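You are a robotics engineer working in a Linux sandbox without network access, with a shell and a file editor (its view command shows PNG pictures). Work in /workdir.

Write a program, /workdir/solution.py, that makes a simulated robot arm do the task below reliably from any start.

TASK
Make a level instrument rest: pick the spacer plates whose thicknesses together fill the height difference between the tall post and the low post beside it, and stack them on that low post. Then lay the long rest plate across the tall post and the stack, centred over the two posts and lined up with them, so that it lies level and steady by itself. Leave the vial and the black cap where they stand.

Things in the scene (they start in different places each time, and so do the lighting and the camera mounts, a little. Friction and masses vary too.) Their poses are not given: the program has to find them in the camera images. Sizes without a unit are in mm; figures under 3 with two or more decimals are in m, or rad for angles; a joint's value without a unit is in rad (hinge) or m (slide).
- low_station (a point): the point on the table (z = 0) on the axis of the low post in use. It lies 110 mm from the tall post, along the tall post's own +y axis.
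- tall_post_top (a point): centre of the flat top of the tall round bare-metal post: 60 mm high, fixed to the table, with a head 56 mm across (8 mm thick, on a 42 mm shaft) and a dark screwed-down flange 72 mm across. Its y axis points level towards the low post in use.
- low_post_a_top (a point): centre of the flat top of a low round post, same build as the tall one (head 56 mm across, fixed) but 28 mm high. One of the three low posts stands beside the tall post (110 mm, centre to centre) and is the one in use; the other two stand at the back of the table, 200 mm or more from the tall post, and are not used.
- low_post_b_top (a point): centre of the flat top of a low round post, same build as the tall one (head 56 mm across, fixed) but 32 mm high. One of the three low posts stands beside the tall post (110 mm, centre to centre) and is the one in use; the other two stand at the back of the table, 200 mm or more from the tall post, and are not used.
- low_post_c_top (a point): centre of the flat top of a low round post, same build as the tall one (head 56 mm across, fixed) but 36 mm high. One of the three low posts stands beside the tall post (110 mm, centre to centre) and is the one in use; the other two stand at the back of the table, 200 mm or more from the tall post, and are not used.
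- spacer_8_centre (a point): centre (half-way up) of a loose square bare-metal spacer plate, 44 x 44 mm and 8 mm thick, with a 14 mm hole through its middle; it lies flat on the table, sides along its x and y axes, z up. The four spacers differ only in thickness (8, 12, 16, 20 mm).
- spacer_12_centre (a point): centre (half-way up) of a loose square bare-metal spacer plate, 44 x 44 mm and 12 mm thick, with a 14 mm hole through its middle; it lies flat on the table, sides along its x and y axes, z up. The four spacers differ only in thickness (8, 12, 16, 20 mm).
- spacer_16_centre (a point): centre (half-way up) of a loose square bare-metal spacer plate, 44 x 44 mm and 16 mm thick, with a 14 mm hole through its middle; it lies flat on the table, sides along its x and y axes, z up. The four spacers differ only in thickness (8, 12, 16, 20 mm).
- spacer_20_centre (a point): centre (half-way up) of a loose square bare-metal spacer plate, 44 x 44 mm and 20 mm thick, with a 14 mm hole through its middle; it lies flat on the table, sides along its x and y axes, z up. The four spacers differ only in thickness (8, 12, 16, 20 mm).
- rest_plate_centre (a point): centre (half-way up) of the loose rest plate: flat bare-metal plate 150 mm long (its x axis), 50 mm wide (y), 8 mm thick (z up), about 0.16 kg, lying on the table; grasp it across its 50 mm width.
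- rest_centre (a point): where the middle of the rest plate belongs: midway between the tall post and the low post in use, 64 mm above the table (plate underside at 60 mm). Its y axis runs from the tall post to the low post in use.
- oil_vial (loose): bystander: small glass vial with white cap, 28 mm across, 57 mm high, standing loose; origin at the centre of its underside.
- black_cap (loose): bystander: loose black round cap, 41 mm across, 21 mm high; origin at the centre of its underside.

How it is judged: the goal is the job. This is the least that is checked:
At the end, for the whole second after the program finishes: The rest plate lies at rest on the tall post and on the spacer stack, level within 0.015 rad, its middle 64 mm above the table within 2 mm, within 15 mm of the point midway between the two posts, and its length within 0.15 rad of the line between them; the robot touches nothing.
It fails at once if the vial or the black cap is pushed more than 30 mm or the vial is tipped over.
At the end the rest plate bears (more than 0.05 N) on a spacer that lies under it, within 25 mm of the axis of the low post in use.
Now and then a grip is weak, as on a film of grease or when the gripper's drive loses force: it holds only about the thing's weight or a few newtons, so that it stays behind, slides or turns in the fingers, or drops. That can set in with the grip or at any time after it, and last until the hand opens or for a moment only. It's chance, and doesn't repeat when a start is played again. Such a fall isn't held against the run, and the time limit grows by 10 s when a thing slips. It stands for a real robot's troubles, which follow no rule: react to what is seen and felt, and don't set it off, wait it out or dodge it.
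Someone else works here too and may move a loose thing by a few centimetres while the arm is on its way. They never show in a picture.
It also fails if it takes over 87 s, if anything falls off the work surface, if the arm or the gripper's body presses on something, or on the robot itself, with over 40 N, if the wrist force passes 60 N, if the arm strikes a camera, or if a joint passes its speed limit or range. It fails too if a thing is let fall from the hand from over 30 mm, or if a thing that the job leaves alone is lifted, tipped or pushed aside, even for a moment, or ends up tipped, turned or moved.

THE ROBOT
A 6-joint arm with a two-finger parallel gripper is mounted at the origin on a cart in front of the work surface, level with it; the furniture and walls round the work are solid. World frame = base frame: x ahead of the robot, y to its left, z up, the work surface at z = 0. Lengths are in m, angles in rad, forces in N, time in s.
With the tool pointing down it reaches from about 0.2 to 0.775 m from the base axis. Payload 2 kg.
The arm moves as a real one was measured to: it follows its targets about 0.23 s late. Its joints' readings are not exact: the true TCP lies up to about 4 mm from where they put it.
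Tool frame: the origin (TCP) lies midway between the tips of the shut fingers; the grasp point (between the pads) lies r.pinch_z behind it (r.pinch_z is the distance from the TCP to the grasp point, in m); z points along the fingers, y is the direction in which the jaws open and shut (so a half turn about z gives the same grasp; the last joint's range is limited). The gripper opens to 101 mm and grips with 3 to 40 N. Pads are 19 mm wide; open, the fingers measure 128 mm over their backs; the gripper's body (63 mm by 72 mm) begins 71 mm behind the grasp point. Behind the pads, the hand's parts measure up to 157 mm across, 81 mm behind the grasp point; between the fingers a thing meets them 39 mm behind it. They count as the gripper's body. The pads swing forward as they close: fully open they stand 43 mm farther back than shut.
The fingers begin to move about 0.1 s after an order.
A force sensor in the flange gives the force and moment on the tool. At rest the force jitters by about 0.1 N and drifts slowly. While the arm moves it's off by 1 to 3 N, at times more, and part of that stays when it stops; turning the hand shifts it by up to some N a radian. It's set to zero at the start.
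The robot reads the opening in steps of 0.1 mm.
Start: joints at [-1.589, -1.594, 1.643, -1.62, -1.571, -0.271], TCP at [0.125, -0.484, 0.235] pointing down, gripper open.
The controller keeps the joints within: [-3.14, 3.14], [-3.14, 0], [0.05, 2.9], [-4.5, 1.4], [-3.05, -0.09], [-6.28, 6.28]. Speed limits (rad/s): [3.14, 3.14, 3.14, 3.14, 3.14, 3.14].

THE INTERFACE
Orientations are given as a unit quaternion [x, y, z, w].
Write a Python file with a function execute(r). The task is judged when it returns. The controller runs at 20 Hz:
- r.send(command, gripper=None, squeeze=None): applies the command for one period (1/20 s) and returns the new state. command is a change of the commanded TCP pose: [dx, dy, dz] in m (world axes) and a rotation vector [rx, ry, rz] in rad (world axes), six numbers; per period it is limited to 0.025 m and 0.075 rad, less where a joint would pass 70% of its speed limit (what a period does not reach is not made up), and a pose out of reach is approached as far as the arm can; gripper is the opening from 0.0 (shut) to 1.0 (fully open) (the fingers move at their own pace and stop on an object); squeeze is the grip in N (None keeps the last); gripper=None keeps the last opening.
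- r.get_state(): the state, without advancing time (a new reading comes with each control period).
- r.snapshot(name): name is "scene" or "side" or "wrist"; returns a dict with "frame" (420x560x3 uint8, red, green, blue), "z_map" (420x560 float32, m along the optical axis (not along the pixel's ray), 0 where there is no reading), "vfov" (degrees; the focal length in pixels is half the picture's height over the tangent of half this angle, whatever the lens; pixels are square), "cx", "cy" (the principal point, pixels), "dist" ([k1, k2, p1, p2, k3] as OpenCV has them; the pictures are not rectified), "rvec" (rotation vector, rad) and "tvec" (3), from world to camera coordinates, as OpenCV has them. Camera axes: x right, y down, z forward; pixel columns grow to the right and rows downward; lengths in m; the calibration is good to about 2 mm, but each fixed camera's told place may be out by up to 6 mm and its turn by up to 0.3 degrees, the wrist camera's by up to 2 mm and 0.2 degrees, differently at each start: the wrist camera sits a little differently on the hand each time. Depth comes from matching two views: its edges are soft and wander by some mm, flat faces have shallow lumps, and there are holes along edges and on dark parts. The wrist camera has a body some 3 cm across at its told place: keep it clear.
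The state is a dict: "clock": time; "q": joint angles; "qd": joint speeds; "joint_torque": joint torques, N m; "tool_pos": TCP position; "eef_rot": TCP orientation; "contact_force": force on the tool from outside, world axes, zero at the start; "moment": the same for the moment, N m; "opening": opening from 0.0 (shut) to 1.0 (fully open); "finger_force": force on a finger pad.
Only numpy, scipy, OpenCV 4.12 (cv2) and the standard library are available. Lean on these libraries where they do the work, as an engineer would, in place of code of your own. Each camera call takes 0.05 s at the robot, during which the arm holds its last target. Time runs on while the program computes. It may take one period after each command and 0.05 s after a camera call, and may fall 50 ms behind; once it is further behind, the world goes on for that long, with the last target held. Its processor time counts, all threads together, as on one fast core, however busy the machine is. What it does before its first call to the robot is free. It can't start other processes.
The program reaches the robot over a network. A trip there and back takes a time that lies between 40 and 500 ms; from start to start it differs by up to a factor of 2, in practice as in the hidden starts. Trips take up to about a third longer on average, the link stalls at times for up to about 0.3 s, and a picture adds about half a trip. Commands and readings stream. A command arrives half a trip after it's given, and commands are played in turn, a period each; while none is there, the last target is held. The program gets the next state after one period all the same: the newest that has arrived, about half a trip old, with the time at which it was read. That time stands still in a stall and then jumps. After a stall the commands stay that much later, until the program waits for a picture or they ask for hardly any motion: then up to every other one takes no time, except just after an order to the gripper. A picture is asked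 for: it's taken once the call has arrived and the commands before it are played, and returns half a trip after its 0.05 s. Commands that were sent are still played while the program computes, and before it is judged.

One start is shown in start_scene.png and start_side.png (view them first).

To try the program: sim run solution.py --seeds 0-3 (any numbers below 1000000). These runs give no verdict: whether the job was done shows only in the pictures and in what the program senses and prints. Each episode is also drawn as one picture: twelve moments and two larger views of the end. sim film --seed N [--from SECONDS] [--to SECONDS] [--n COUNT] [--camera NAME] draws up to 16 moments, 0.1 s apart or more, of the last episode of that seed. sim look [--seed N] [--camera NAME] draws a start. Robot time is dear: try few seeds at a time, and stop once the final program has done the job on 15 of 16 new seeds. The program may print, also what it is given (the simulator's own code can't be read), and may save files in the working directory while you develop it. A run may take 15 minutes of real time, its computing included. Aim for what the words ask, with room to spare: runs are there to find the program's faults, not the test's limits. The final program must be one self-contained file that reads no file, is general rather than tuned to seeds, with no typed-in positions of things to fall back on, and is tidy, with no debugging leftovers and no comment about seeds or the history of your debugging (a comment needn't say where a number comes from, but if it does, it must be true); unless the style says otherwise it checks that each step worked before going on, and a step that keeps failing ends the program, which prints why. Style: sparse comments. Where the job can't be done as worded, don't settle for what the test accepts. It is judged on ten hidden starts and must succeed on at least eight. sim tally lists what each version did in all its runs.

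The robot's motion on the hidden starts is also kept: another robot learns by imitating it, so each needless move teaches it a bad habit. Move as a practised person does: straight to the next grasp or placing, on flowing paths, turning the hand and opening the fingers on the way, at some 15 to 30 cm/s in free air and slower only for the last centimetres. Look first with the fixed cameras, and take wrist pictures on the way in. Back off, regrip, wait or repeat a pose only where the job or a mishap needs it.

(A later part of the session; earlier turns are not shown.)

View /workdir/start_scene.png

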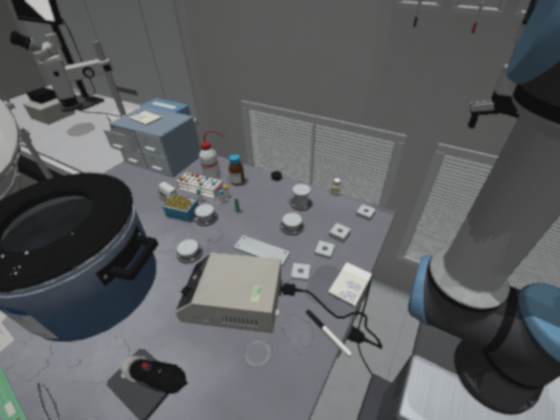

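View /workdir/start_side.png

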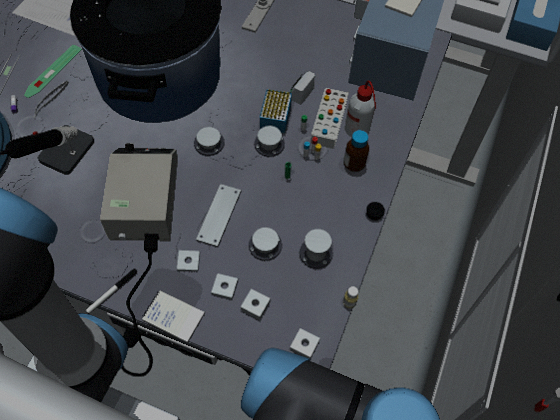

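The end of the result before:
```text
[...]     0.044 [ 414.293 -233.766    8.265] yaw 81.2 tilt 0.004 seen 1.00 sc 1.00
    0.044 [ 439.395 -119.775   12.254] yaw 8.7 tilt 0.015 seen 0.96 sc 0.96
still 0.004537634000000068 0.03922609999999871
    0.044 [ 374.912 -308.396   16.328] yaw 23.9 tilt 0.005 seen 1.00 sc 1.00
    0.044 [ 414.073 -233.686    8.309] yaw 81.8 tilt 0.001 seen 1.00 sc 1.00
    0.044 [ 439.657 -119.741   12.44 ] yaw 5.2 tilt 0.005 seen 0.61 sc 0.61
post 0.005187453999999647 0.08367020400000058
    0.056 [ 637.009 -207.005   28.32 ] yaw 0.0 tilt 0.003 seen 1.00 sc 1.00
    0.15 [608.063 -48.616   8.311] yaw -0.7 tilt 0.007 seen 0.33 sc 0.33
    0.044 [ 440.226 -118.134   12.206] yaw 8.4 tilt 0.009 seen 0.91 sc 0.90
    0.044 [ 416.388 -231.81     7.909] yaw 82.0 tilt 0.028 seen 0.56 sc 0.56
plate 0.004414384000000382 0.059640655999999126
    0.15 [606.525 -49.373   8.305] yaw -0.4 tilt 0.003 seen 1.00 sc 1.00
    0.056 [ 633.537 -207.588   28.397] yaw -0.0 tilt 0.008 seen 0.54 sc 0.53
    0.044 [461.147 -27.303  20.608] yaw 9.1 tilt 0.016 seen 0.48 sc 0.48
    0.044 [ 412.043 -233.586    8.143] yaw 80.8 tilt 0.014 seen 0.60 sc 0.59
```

```bash
cd /workdir; mkdir -p logs; cat > wrap.txt <<'E'


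import pickle as _pk, time as _t
_execute = execute
class _Rec:
    def __init__(s, r): s.r=r; s.log=[]; s.pics=[]; s.pinch_z=r.pinch_z; s.hook=None
    def get_state(s): return s.r.get_state()
    def send(s,c,g=None,q=None):
        if s.hook: g,q=s.hook(s,g,q)
        st=s.r.send(c,g,q); s.log.append((np.array(c),g,st)); return st
    def snapshot(s,n):
        p=s.r.snapshot(n); s.pics.append((n,p,len(s.log))); return p
_look=Job.look
def _l(self,piece=None):
    F=_look(self,piece)
    print('%.1f look'%self.robot.get_state()['clock'],piece and piece.name,'floor %.1f'%(1e3*(self.view.to_robot@np.r_[self.arm.target[:2,3],0,1])[2]),
      '' if self.load is None else 'LOAD %s tilt %.3f'%((self.load[:3,3]*1e3).round(1),tilt_of(self.load)),
      ' '.join('%s(%.0f,%.0f,%.1f y%.0f t%.3f s%.2f)'%({SPACER:'S',PLATE:'P',POST:'O'}[f.shape],*(f.centre*1e3),np.degrees(yaw_of(f.pose)),tilt_of(f.pose),f.seen) for f in F[::-1] if f.seen>.4))
Job.look=_l
_grip=Arm.grip
def _g(self,w):
    try: _grip(self,w)
    finally: print('%.1f grip'%self.state['clock'],'%.1f'%(self.opening*1e3),'%.1f'%self.state['finger_force'],self.state['contact_force'].round(1),'z %.1f'%(self.target[2,3]*1e3))
Arm.grip=_g
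def execute(r):
    rec=_Rec(r); rec.hook=globals().get('_HOOK')
    try: _execute(rec)
    finally:
        n='/workdir/logs/%d.pkl'%(_t.time_ns()//1000%10**10); print(n)
        _pk.dump((rec.log,rec.pics),open(n,'wb'))
E
python3 - <<'E'
s=open('/workdir/solution.py').read()
open('/workdir/solution.py','w').write(s)
E
cat solution.py wrap.txt > dev.py; sim run dev.py --seeds 0-1
```

```text
seed 0: ran (20.78 s, 0.31 s of it while the program computed)
  peaks (forces smoothed over 0.04 s; joint_speed as a share of its limit): {'wrist_N': 19.68, 'joint_speed': 0.36}
  printed:
    3.0 look None floor -1.3  S(379,-309,16.6 y21 t0.020 s1.00) O(638,-210,28.2 y0 t0.007 s1.00) S(416,-234,8.0 y81 t0.010 s1.00) O(607,-315,60.5 y0 t0.005 s0.98)
    Low post 28 mm: stacking the 12 mm spacer and 20 mm spacer
    5.0 look 12 mm spacer floor -0.4  S(442,-120,12.4 y8 t0.011 s1.00) S(465,-29,20.3 y8 t0.010 s0.87)
    6.0 look 12 mm spacer floor -0.1  S(442,-120,12.3 y8 t0.003 s1.00) S(465,-29,20.4 y9 t0.011 s0.70) O(562,-49,8.6 y0 t0.030 s0.45)
    7.2 grip 43.5 14.5 [ 0.4 -3.3 17.1] z -1.4
    Trouble with the 12 mm spacer: it slipped out of the fingers
    8.5 look 12 mm spacer floor -0.4  S(465,-30,20.4 y8 t0.009 s1.00) S(442,-121,12.3 y8 t0.010 s1.00) S(417,-235,8.3 y81 t0.003 s1.00)
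    9.8 grip 43.5 16.8 [-1.3 -4.2 12.9] z -1.8
    11.5 look 12 mm spacer floor -0.6 LOAD [  0.6  -0.1 -13.1] tilt 0.003 P(613,-52,8.2 y-0 t0.001 s0.60) O(606,-315,60.5 y0 t0.004 s0.45)
    13.3 look 12 mm spacer floor -0.9  S(638,-210,40.4 y72 t0.006 s0.99) O(606,-315,60.5 y0 t0.004 s0.47) O(789,-73,6.8 y0 t0.023 s0.44)
    15.0 look 20 mm spacer floor -0.4  S(463,-31,20.4 y9 t0.004 s1.00) P(610,-53,8.3 y-1 t0.002 s0.73)
    16.2 grip 43.5 16.7 [-7.3 -8.5 11.4] z 1.5
    18.1 look 20 mm spacer floor -0.8  S(414,-238,8.2 y82 t0.010 s0.60)
    18.6 look 20 mm spacer floor -0.8  
    19.1 look 20 mm spacer floor -0.8  
    Giving up: the wrist camera cannot make out the 20 mm spacer in the fingers
    /workdir/logs/4446236928.pkl
seed 1: ran (24.28 s, 0.33 s of it while the program computed)
  peaks (forces smoothed over 0.04 s; joint_speed as a share of its limit): {'wrist_N': 19.6, 'joint_speed': 0.35}
  printed:
    3.2 look None floor -0.2  S(386,-320,12.4 y80 t0.013 s1.00) S(405,-226,16.2 y9 t0.012 s1.00) S(434,-110,20.3 y22 t0.026 s1.00) O(571,-167,32.4 y0 t0.011 s1.00) S(446,-37,8.3 y-2 t0.011 s1.00) O(600,-272,60.2 y0 t0.003 s0.98) P(607,-41,8.0 y12 t0.016 s0.63)
    Low post 32 mm: stacking the 12 mm spacer and 16 mm spacer
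    4.5 look 16 mm spacer floor -0.0  S(405,-227,16.3 y11 t0.001 s0.89) S(386,-320,12.4 y79 t0.005 s0.75) S(435,-111,20.3 y20 t0.009 s0.56) O(570,-167,32.3 y0 t0.002 s0.50)
    5.9 grip 43.5 16.9 [-4.4  3.5 12.1] z 0.2
    7.5 look 16 mm spacer floor -0.1 LOAD [  0.1  -2.1 -15.3] tilt 0.002 O(570,-166,32.4 y0 t0.014 s0.61) O(642,-33,8.2 y0 t0.007 s0.51)
    9.3 look 16 mm spacer floor -0.3  S(569,-166,48.2 y17 t0.003 s1.00) O(560,-52,8.2 y0 t0.008 s0.43)
    10.7 look 12 mm spacer floor -0.1  S(386,-321,12.4 y80 t0.006 s1.00)
    12.0 grip 43.4 16.8 [-4.4  3.3 11.9] z -1.4
    13.8 look 12 mm spacer floor -0.1 LOAD [  1.1  -2.  -12.7] tilt 0.002 O(600,-272,60.3 y0 t0.003 s0.57) O(654,-31,8.2 y0 t0.007 s0.57)
    15.7 look 12 mm spacer floor -0.2  S(569,-166,60.3 y16 t0.009 s0.99)
    17.5 look rest plate floor -0.2  P(602,-41,8.2 y12 t0.000 s1.00) S(566,-164,60.3 y16 t0.004 s0.68)
    18.8 grip 49.3 17.6 [-2.9  4.4  9.6] z -4.9
    21.0 look rest plate floor -0.3 LOAD [ -0.7  -1.8 -11.7] tilt 0.001 
    22.9 look rest plate floor -0.3  P(585,-220,68.3 y106 t0.003 s0.99)
    Done: the rest plate lies level on the tall post and the 16 mm spacer and 12 mm spacer
    /workdir/logs/4447766225.pkl
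seed 0 drawn, picture: /workdir/pics/film_19_0.png
seed 1 drawn, picture: /workdir/pics/film_19_1.png
2 run
```

```bash
cd /workdir; cat > lg.py <<'E'
import pickle,sys,numpy as np
np.set_printoptions(precision=1,suppress=True,linewidth=200)
log,pics=pickle.load(open(sys.argv[1],'rb'))
P=log[0][2]['tool_pos'].copy()
pi={i for n,p,i in pics}
for i,(c,g,s) in enumerate(log):
    P+=c[:3]
    if any(float(a)<=s['clock']<=float(b) for a,b in zip(sys.argv[2::2],sys.argv[3::2])):
        print('%.2f'%s['clock'],P*1e3,s['tool_pos']*1e3,'g %.0f op %.1f ff %.1f'%(g*101,s['opening']*101,s['finger_force']),s['contact_force'],'PIC' if i+1 in pi else '')
E
python3 lg.py logs/4446236928.pkl 6.2 8.2 9.4 10.5 11.6 13
```

View /workdir/pics/film_19_1.png

```text
6.20 [ 442.1 -118.8   38.3] [ 445.1 -105.6   61.4] g 62 op 62.0 ff 0.0 [ 4.  -6.4  0.2] 
6.24 [ 441.8 -119.9   28.2] [ 444.9 -106.3   61.1] g 62 op 62.0 ff 0.0 [ 3.6 -6.  -0. ] 
6.29 [ 441.8 -120.3   19.9] [ 444.8 -107.2   60.6] g 62 op 62.0 ff 0.0 [ 3.5 -6.6  0.5] 
6.35 [ 441.8 -120.4   13.7] [ 444.5 -108.8   59.2] g 62 op 62.0 ff 0.0 [ 3.8 -6.   1.3] 
6.40 [ 441.8 -120.4    9.6] [ 444.1 -110.6   56.7] g 62 op 62.0 ff 0.0 [ 3.7 -6.3  0.3] 
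6.45 [ 441.8 -120.5    7.4] [ 443.8 -112.7   52.9] g 62 op 62.0 ff 0.0 [ 3.7 -5.9  0.7] 
6.50 [ 441.8 -120.5    5.5] [ 443.4 -114.7   47.6] g 62 op 62.0 ff 0.0 [ 2.5 -6.8  0.2] 
6.55 [ 441.8 -120.5    3.5] [ 443.1 -116.4   41.4] g 62 op 62.0 ff 0.0 [ 2.4 -7.7  0.1] 
6.60 [ 441.8 -120.5    1.6] [ 442.8 -117.7   34.7] g 62 op 62.0 ff 0.0 [ 3.3 -7.3 -0.1] 
6.65 [ 441.8 -120.5   -0.4] [ 442.5 -118.6   28.2] g 62 op 62.0 ff 0.0 [ 4.8 -6.9 -0.4] 
6.70 [ 441.8 -120.5   -1.4] [ 442.3 -119.2   22.5] g 62 op 62.0 ff 0.0 [ 5.5 -6.6  0.6] 
6.74 [ 441.8 -120.5   -1.4] [ 442.1 -119.6   18.4] g 62 op 62.0 ff 0.0 [ 3.7 -6.7  0.2] 
6.79 [ 441.8 -120.5   -1.4] [ 442.  -119.9   14.3] g 62 op 62.0 ff 0.0 [ 3.7 -6.9 -0.3] 
6.85 [ 441.8 -120.5   -1.4] [ 442.  -120.1   10.3] g 37 op 62.0 ff 0.0 [ 4.8 -6.6  0.7] 
6.90 [ 441.8 -120.5   -1.4] [ 441.9 -120.2    7.4] g 37 op 62.0 ff 0.0 [ 3.3 -6.6  1.6] 
6.95 [ 441.8 -120.5   -1.4] [ 441.9 -120.3    5. ] g 37 op 62.0 ff 0.0 [ 3.5 -6.4  0.6] 
7.00 [ 441.8 -120.5   -1.4] [ 441.9 -120.4    3.1] g 37 op 62.0 ff 0.0 [ 3.8 -6.1  0.2] 
7.05 [ 441.8 -120.5   -1.4] [ 441.8 -120.4    1.6] g 37 op 62.0 ff 0.0 [ 3.9 -7.   0.3] 
7.10 [ 441.8 -120.5   -1.4] [ 441.8 -120.4    0.6] g 37 op 60.8 ff 0.0 [ 4.  -6.   0.3] 
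7.14 [ 441.8 -120.5   -1.4] [ 441.8 -120.4   -0. ] g 37 op 55.9 ff 0.0 [ 3.9 -6.2  0.6] 
7.20 [ 441.8 -120.5   -1.4] [ 441.8 -120.5   -0.6] g 37 op 48.5 ff 0.0 [ 3.9 -6.1 -0.1] 
7.24 [ 441.8 -120.5   -1.4] [ 441.8 -120.5   -0.8] g 37 op 43.5 ff 14.5 [ 0.4 -3.3 17.1] 
7.29 [ 441.8 -120.5    0.5] [ 441.9 -120.5   -0.8] g 37 op 43.5 ff 16.2 [-2.  -3.1 14. ] 
7.33 [ 441.8 -120.5    3. ] [ 441.9 -120.5   -0.8] g 37 op 43.5 ff 16.3 [-2.8 -2.9 16. ] 
7.40 [ 441.8 -120.5    7.4] [ 441.9 -120.5   -0.8] g 37 op 43.5 ff 16.5 [-3.7 -2.6 18.3] 
7.45 [ 441.8 -120.5   14.1] [ 442.  -120.5   -0.9] g 37 op 43.4 ff 19.1 [ 3.7 -6.   1.7] 
7.50 [ 441.8 -120.5   23. ] [ 441.9 -120.5   -1.2] g 37 op 43.9 ff 3.6 [ 4.4 -6.8  0.4] 
7.54 [ 442.2 -120.7   34. ] [ 441.8 -120.5   -1.2] g 37 op 43.9 ff 2.5 [ 4.4 -5.9 -0.3] 
7.60 [ 444.2 -121.5   45.9] [ 441.8 -120.5   -0.5] g 37 op 44.1 ff 2.1 [ 4.2 -6.5 -0.7] 
7.65 [ 448.1 -123.3   57. ] [ 441.7 -120.4    0.8] g 37 op 44.1 ff 2.0 [ 3.7 -6.9 -0.9] 
7.70 [ 453.8 -125.9   66.1] [ 441.7 -120.4    3.2] g 37 op 44.1 ff 1.7 [ 3.8 -6.3 -1.6] 
7.74 [ 460.8 -129.1   73.3] [ 441.7 -120.4    6.2] g 37 op 43.9 ff 1.8 [ 3.6 -6.  -1.1] 
7.80 [ 469.1 -132.8   78.8] [ 441.8 -120.5   12.2] g 37 op 37.5 ff 0.0 [ 4.1 -5.5 -1. ] 
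7.84 [ 469.1 -132.8   78.8] [ 442.1 -120.6   17.9] g 62 op 37.1 ff 0.0 [ 4.1 -5.9 -0.6] 
7.90 [ 469.1 -132.8   78.8] [ 443.3 -121.2   27.4] g 62 op 37.1 ff 0.0 [ 3.4 -4.8  0.2] 
7.95 [ 466.4 -131.6   76.8] [ 445.4 -122.2   36.5] g 62 op 37.1 ff 0.0 [ 2.7 -5.7  0.3] 
7.99 [ 462.6 -129.8   73.7] [ 448.  -123.4   44. ] g 62 op 37.1 ff 0.0 [ 1.4 -7.3 -0.5] 
8.05 [ 457.3 -127.4   69.6] [ 453.  -125.6   54.1] g 62 op 37.1 ff 0.0 [ 3.2 -5.6 -1. ] 
8.08 [ 452.1 -125.1   65.5] [ 456.1 -127.1   59.2] g 62 op 37.1 ff 0.0 [ 4.2 -5.8  0.9] 
8.15 [ 448.3 -123.3   62.4] [ 461.1 -129.4   66.9] g 62 op 44.2 ff 0.0 [ 3.  -7.5  0.6] 
8.19 [ 445.6 -122.1   60.3] [ 463.1 -130.3   70.1] g 62 op 49.4 ff 0.0 [ 4.1 -6.1  1.2] PIC
9.42 [ 441.7 -120.8   -1.8] [ 441.8 -120.8    6.4] g 37 op 62.0 ff 0.0 [ 3.8 -6.6  0.4] 
9.45 [ 441.7 -120.8   -1.8] [ 441.8 -120.8    4.8] g 37 op 62.0 ff 0.0 [ 3.9 -6.4  0.5] 
9.45 [ 441.7 -120.8   -1.8] [ 441.8 -120.8    4.8] g 37 op 62.0 ff 0.0 [ 3.9 -6.4  0.5] 
9.57 [ 441.7 -120.8   -1.8] [ 441.7 -120.8    1. ] g 37 op 62.0 ff 0.0 [ 4.1 -6.7  0.2] 
9.62 [ 441.7 -120.8   -1.8] [ 441.7 -120.8    0.1] g 37 op 60.8 ff 0.0 [ 4.4 -6.6  0.3] 
9.67 [ 441.7 -120.8   -1.8] [ 441.7 -120.8   -0.6] g 37 op 54.9 ff 0.0 [ 3.6 -7.   0.2] 
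9.72 [ 441.7 -120.8   -1.8] [ 441.7 -120.8   -1. ] g 37 op 48.5 ff 0.0 [ 3.6 -6.8 -0.2] 
9.75 [ 441.7 -120.8   -1.8] [ 441.7 -120.8   -1.2] g 37 op 44.2 ff 0.5 [ 3.4 -7.2  0.8] 
9.81 [ 441.7 -120.8   -1.8] [ 441.8 -120.8   -1.2] g 37 op 43.5 ff 16.8 [-1.3 -4.2 12.9] 
9.86 [ 441.7 -120.8    0.2] [ 441.8 -120.8   -1.2] g 37 op 43.5 ff 17.0 [-2.6 -3.5 14.9] 
9.92 [ 441.7 -120.8    2.7] [ 441.8 -120.8   -1.2] g 37 op 43.5 ff 17.1 [-3.  -3.1 16.7] 
9.96 [ 441.7 -120.8    7.1] [ 441.8 -120.8   -1.2] g 37 op 43.5 ff 17.2 [-3.2 -3.1 17.5] 
10.01 [ 441.7 -120.8   13.8] [ 441.8 -120.8   -1.2] g 37 op 43.5 ff 17.2 [-3.6 -2.9 18.1] 
10.07 [ 441.7 -120.8   22.7] [ 441.8 -120.8   -1.2] g 37 op 43.5 ff 17.3 [-3.8 -3.  18.6] 
10.11 [ 442.1 -121.    33.8] [ 441.8 -120.8   -1.2] g 37 op 43.5 ff 16.8 [-2.1 -3.6 13.6] 
10.16 [ 444.1 -121.9   45.9] [ 441.7 -120.8   -1. ] g 37 op 43.2 ff 19.4 [ 4.  -6.4 -0.7] 
10.22 [ 448.1 -123.7   57. ] [ 441.6 -120.7   -0. ] g 37 op 43.2 ff 19.4 [ 3.2 -6.5 -1. ] 
10.27 [ 453.7 -126.2   65.9] [ 441.6 -120.7    1.9] g 37 op 43.2 ff 19.4 [ 3.2 -6.6 -1.8] 
10.32 [ 460.5 -129.2   73. ] [ 441.5 -120.7    5.1] g 37 op 43.2 ff 19.4 [ 3.7 -7.2 -1.6] 
10.37 [ 468.7 -133.    78.7] [ 441.6 -120.7    9.9] g 37 op 43.2 ff 19.4 [ 3.8 -7.3 -2.4] 
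10.42 [ 478.5 -137.4   83.1] [ 441.9 -120.8   16.4] g 37 op 43.2 ff 19.4 [ 3.4 -5.8 -1. ] 
10.47 [ 489.8 -142.4   86.1] [ 442.7 -121.2   24.3] g 37 op 43.2 ff 19.4 [ 4.5 -5.3 -1.5] 
11.60 [ 631.5 -206.3   55.2] [ 619.1 -200.9   62.3] g 37 op 43.2 ff 19.4 [ 2.5 -8.4 -0.6] 
11.65 [ 634.6 -207.6   51.8] [ 620.8 -201.6   61.3] g 37 op 43.2 ff 19.4 [ 3.1 -8.3  0.2] 
11.69 [ 636.8 -208.6   47.1] [ 621.8 -202.    60.6] g 37 op 43.2 ff 19.4 [ 2.5 -8.9  0. ] 
11.75 [ 638.1 -209.2   41.6] [ 622.7 -202.4   59.9] g 37 op 43.2 ff 19.4 [ 2.8 -9.  -0.3] 
11.80 [ 638.5 -209.4   37.6] [ 623.7 -202.9   59.4] g 37 op 43.2 ff 19.4 [ 2.4 -8.  -0.1] 
11.85 [ 638.5 -209.4   35.5] [ 625.4 -203.6   58.6] g 37 op 43.2 ff 19.4 [ 1.9 -8.7  0.2] 
11.90 [ 638.6 -209.4   33.5] [ 627.5 -204.5   57.2] g 37 op 43.2 ff 19.4 [ 3.2 -8.7 -0.4] 
11.95 [ 638.6 -209.4   31.6] [ 629.8 -205.5   55.2] g 37 op 43.2 ff 19.4 [ 4.  -8.9 -0.6] 
12.00 [ 638.6 -209.5   29.6] [ 632.  -206.5   52.3] g 37 op 43.2 ff 19.4 [ 3.1 -9.1 -0.8] 
12.04 [ 638.6 -209.5   27.7] [ 633.6 -207.2   49.4] g 37 op 43.2 ff 19.4 [ 2.6 -8.7 -0.8] 
12.08 [ 638.6 -209.5   26.6] [ 634.9 -207.8   46.4] g 37 op 43.2 ff 19.4 [ 3.3 -8.3 -0.6] 
12.15 [ 638.6 -209.5   26.6] [ 636.3 -208.4   42.1] g 37 op 43.2 ff 19.4 [ 3.8 -8.6 -0.8] 
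12.20 [ 638.6 -209.5   26.6] [ 637.  -208.8   39.2] g 37 op 43.2 ff 19.4 [ 3.  -8.9  0.2] 
12.25 [ 638.6 -209.5   26.6] [ 637.5 -209.    36.6] g 37 op 43.2 ff 19.4 [ 2.8 -7.5 -0.4] 
12.30 [ 638.6 -209.5   26.6] [ 637.9 -209.1   34.2] g 37 op 43.2 ff 19.4 [ 2.3 -7.9 -0.8] 
12.35 [ 638.6 -209.5   26.6] [ 638.1 -209.2   32. ] g 37 op 43.2 ff 19.4 [ 3.2 -7.8 -0.7] 
12.40 [ 638.6 -209.5   26.6] [ 638.2 -209.3   30.3] g 62 op 43.2 ff 19.4 [ 2.  -8.1 -0.9] 
12.45 [ 638.6 -209.5   26.6] [ 638.3 -209.3   29.1] g 62 op 43.2 ff 19.4 [ 2.1 -8.3 -0.1] 
12.49 [ 638.6 -209.5   30.5] [ 638.4 -209.4   28.3] g 62 op 43.2 ff 19.4 [ 2.8 -7.8 -0.3] 
12.55 [ 638.6 -209.5   36.3] [ 638.4 -209.4   27.6] g 62 op 43.2 ff 19.4 [ 2.9 -8.1 -0.1] 
12.60 [ 638.6 -209.5   44.2] [ 638.5 -209.4   27.3] g 62 op 43.2 ff 19.4 [ 3.4 -8.1 -0.2] 
12.65 [ 638.2 -209.    53.4] [ 638.5 -209.4   27. ] g 62 op 44.6 ff 0.0 [ 3.  -8.1  0.4] 
12.70 [ 637.2 -208.1   61.5] [ 638.5 -209.4   26.9] g 62 op 50.5 ff 0.0 [ 3.  -8.2  0.2] 
12.74 [ 635.7 -206.5   68.2] [ 638.5 -209.4   27.1] g 62 op 55.7 ff 0.0 [ 2.8 -8.4  0.4] 
12.79 [ 633.6 -204.3   73.4] [ 638.4 -209.4   28.2] g 62 op 61.4 ff 0.0 [ 2.7 -7.8 -0.5] 
12.85 [ 630.9 -201.6   77.3] [ 638.4 -209.4   31.2] g 62 op 61.9 ff 0.0 [ 2.2 -8.4 -0.7] 
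12.90 [ 627.7 -198.2   79.6] [ 638.4 -209.3   35.4] g 62 op 62.0 ff 0.0 [ 2.6 -8.3 -1.4] 
12.95 [ 623.8 -194.2   80.8] [ 638.3 -209.2   40.9] g 62 op 62.0 ff 0.0 [ 2.7 -9.4 -0. ] 
12.99 [ 621.2 -191.5   81.6] [ 638.  -208.9   46.2] g 62 op 62.0 ff 0.0 [ 2.9 -9.7 -0.3] PIC
```

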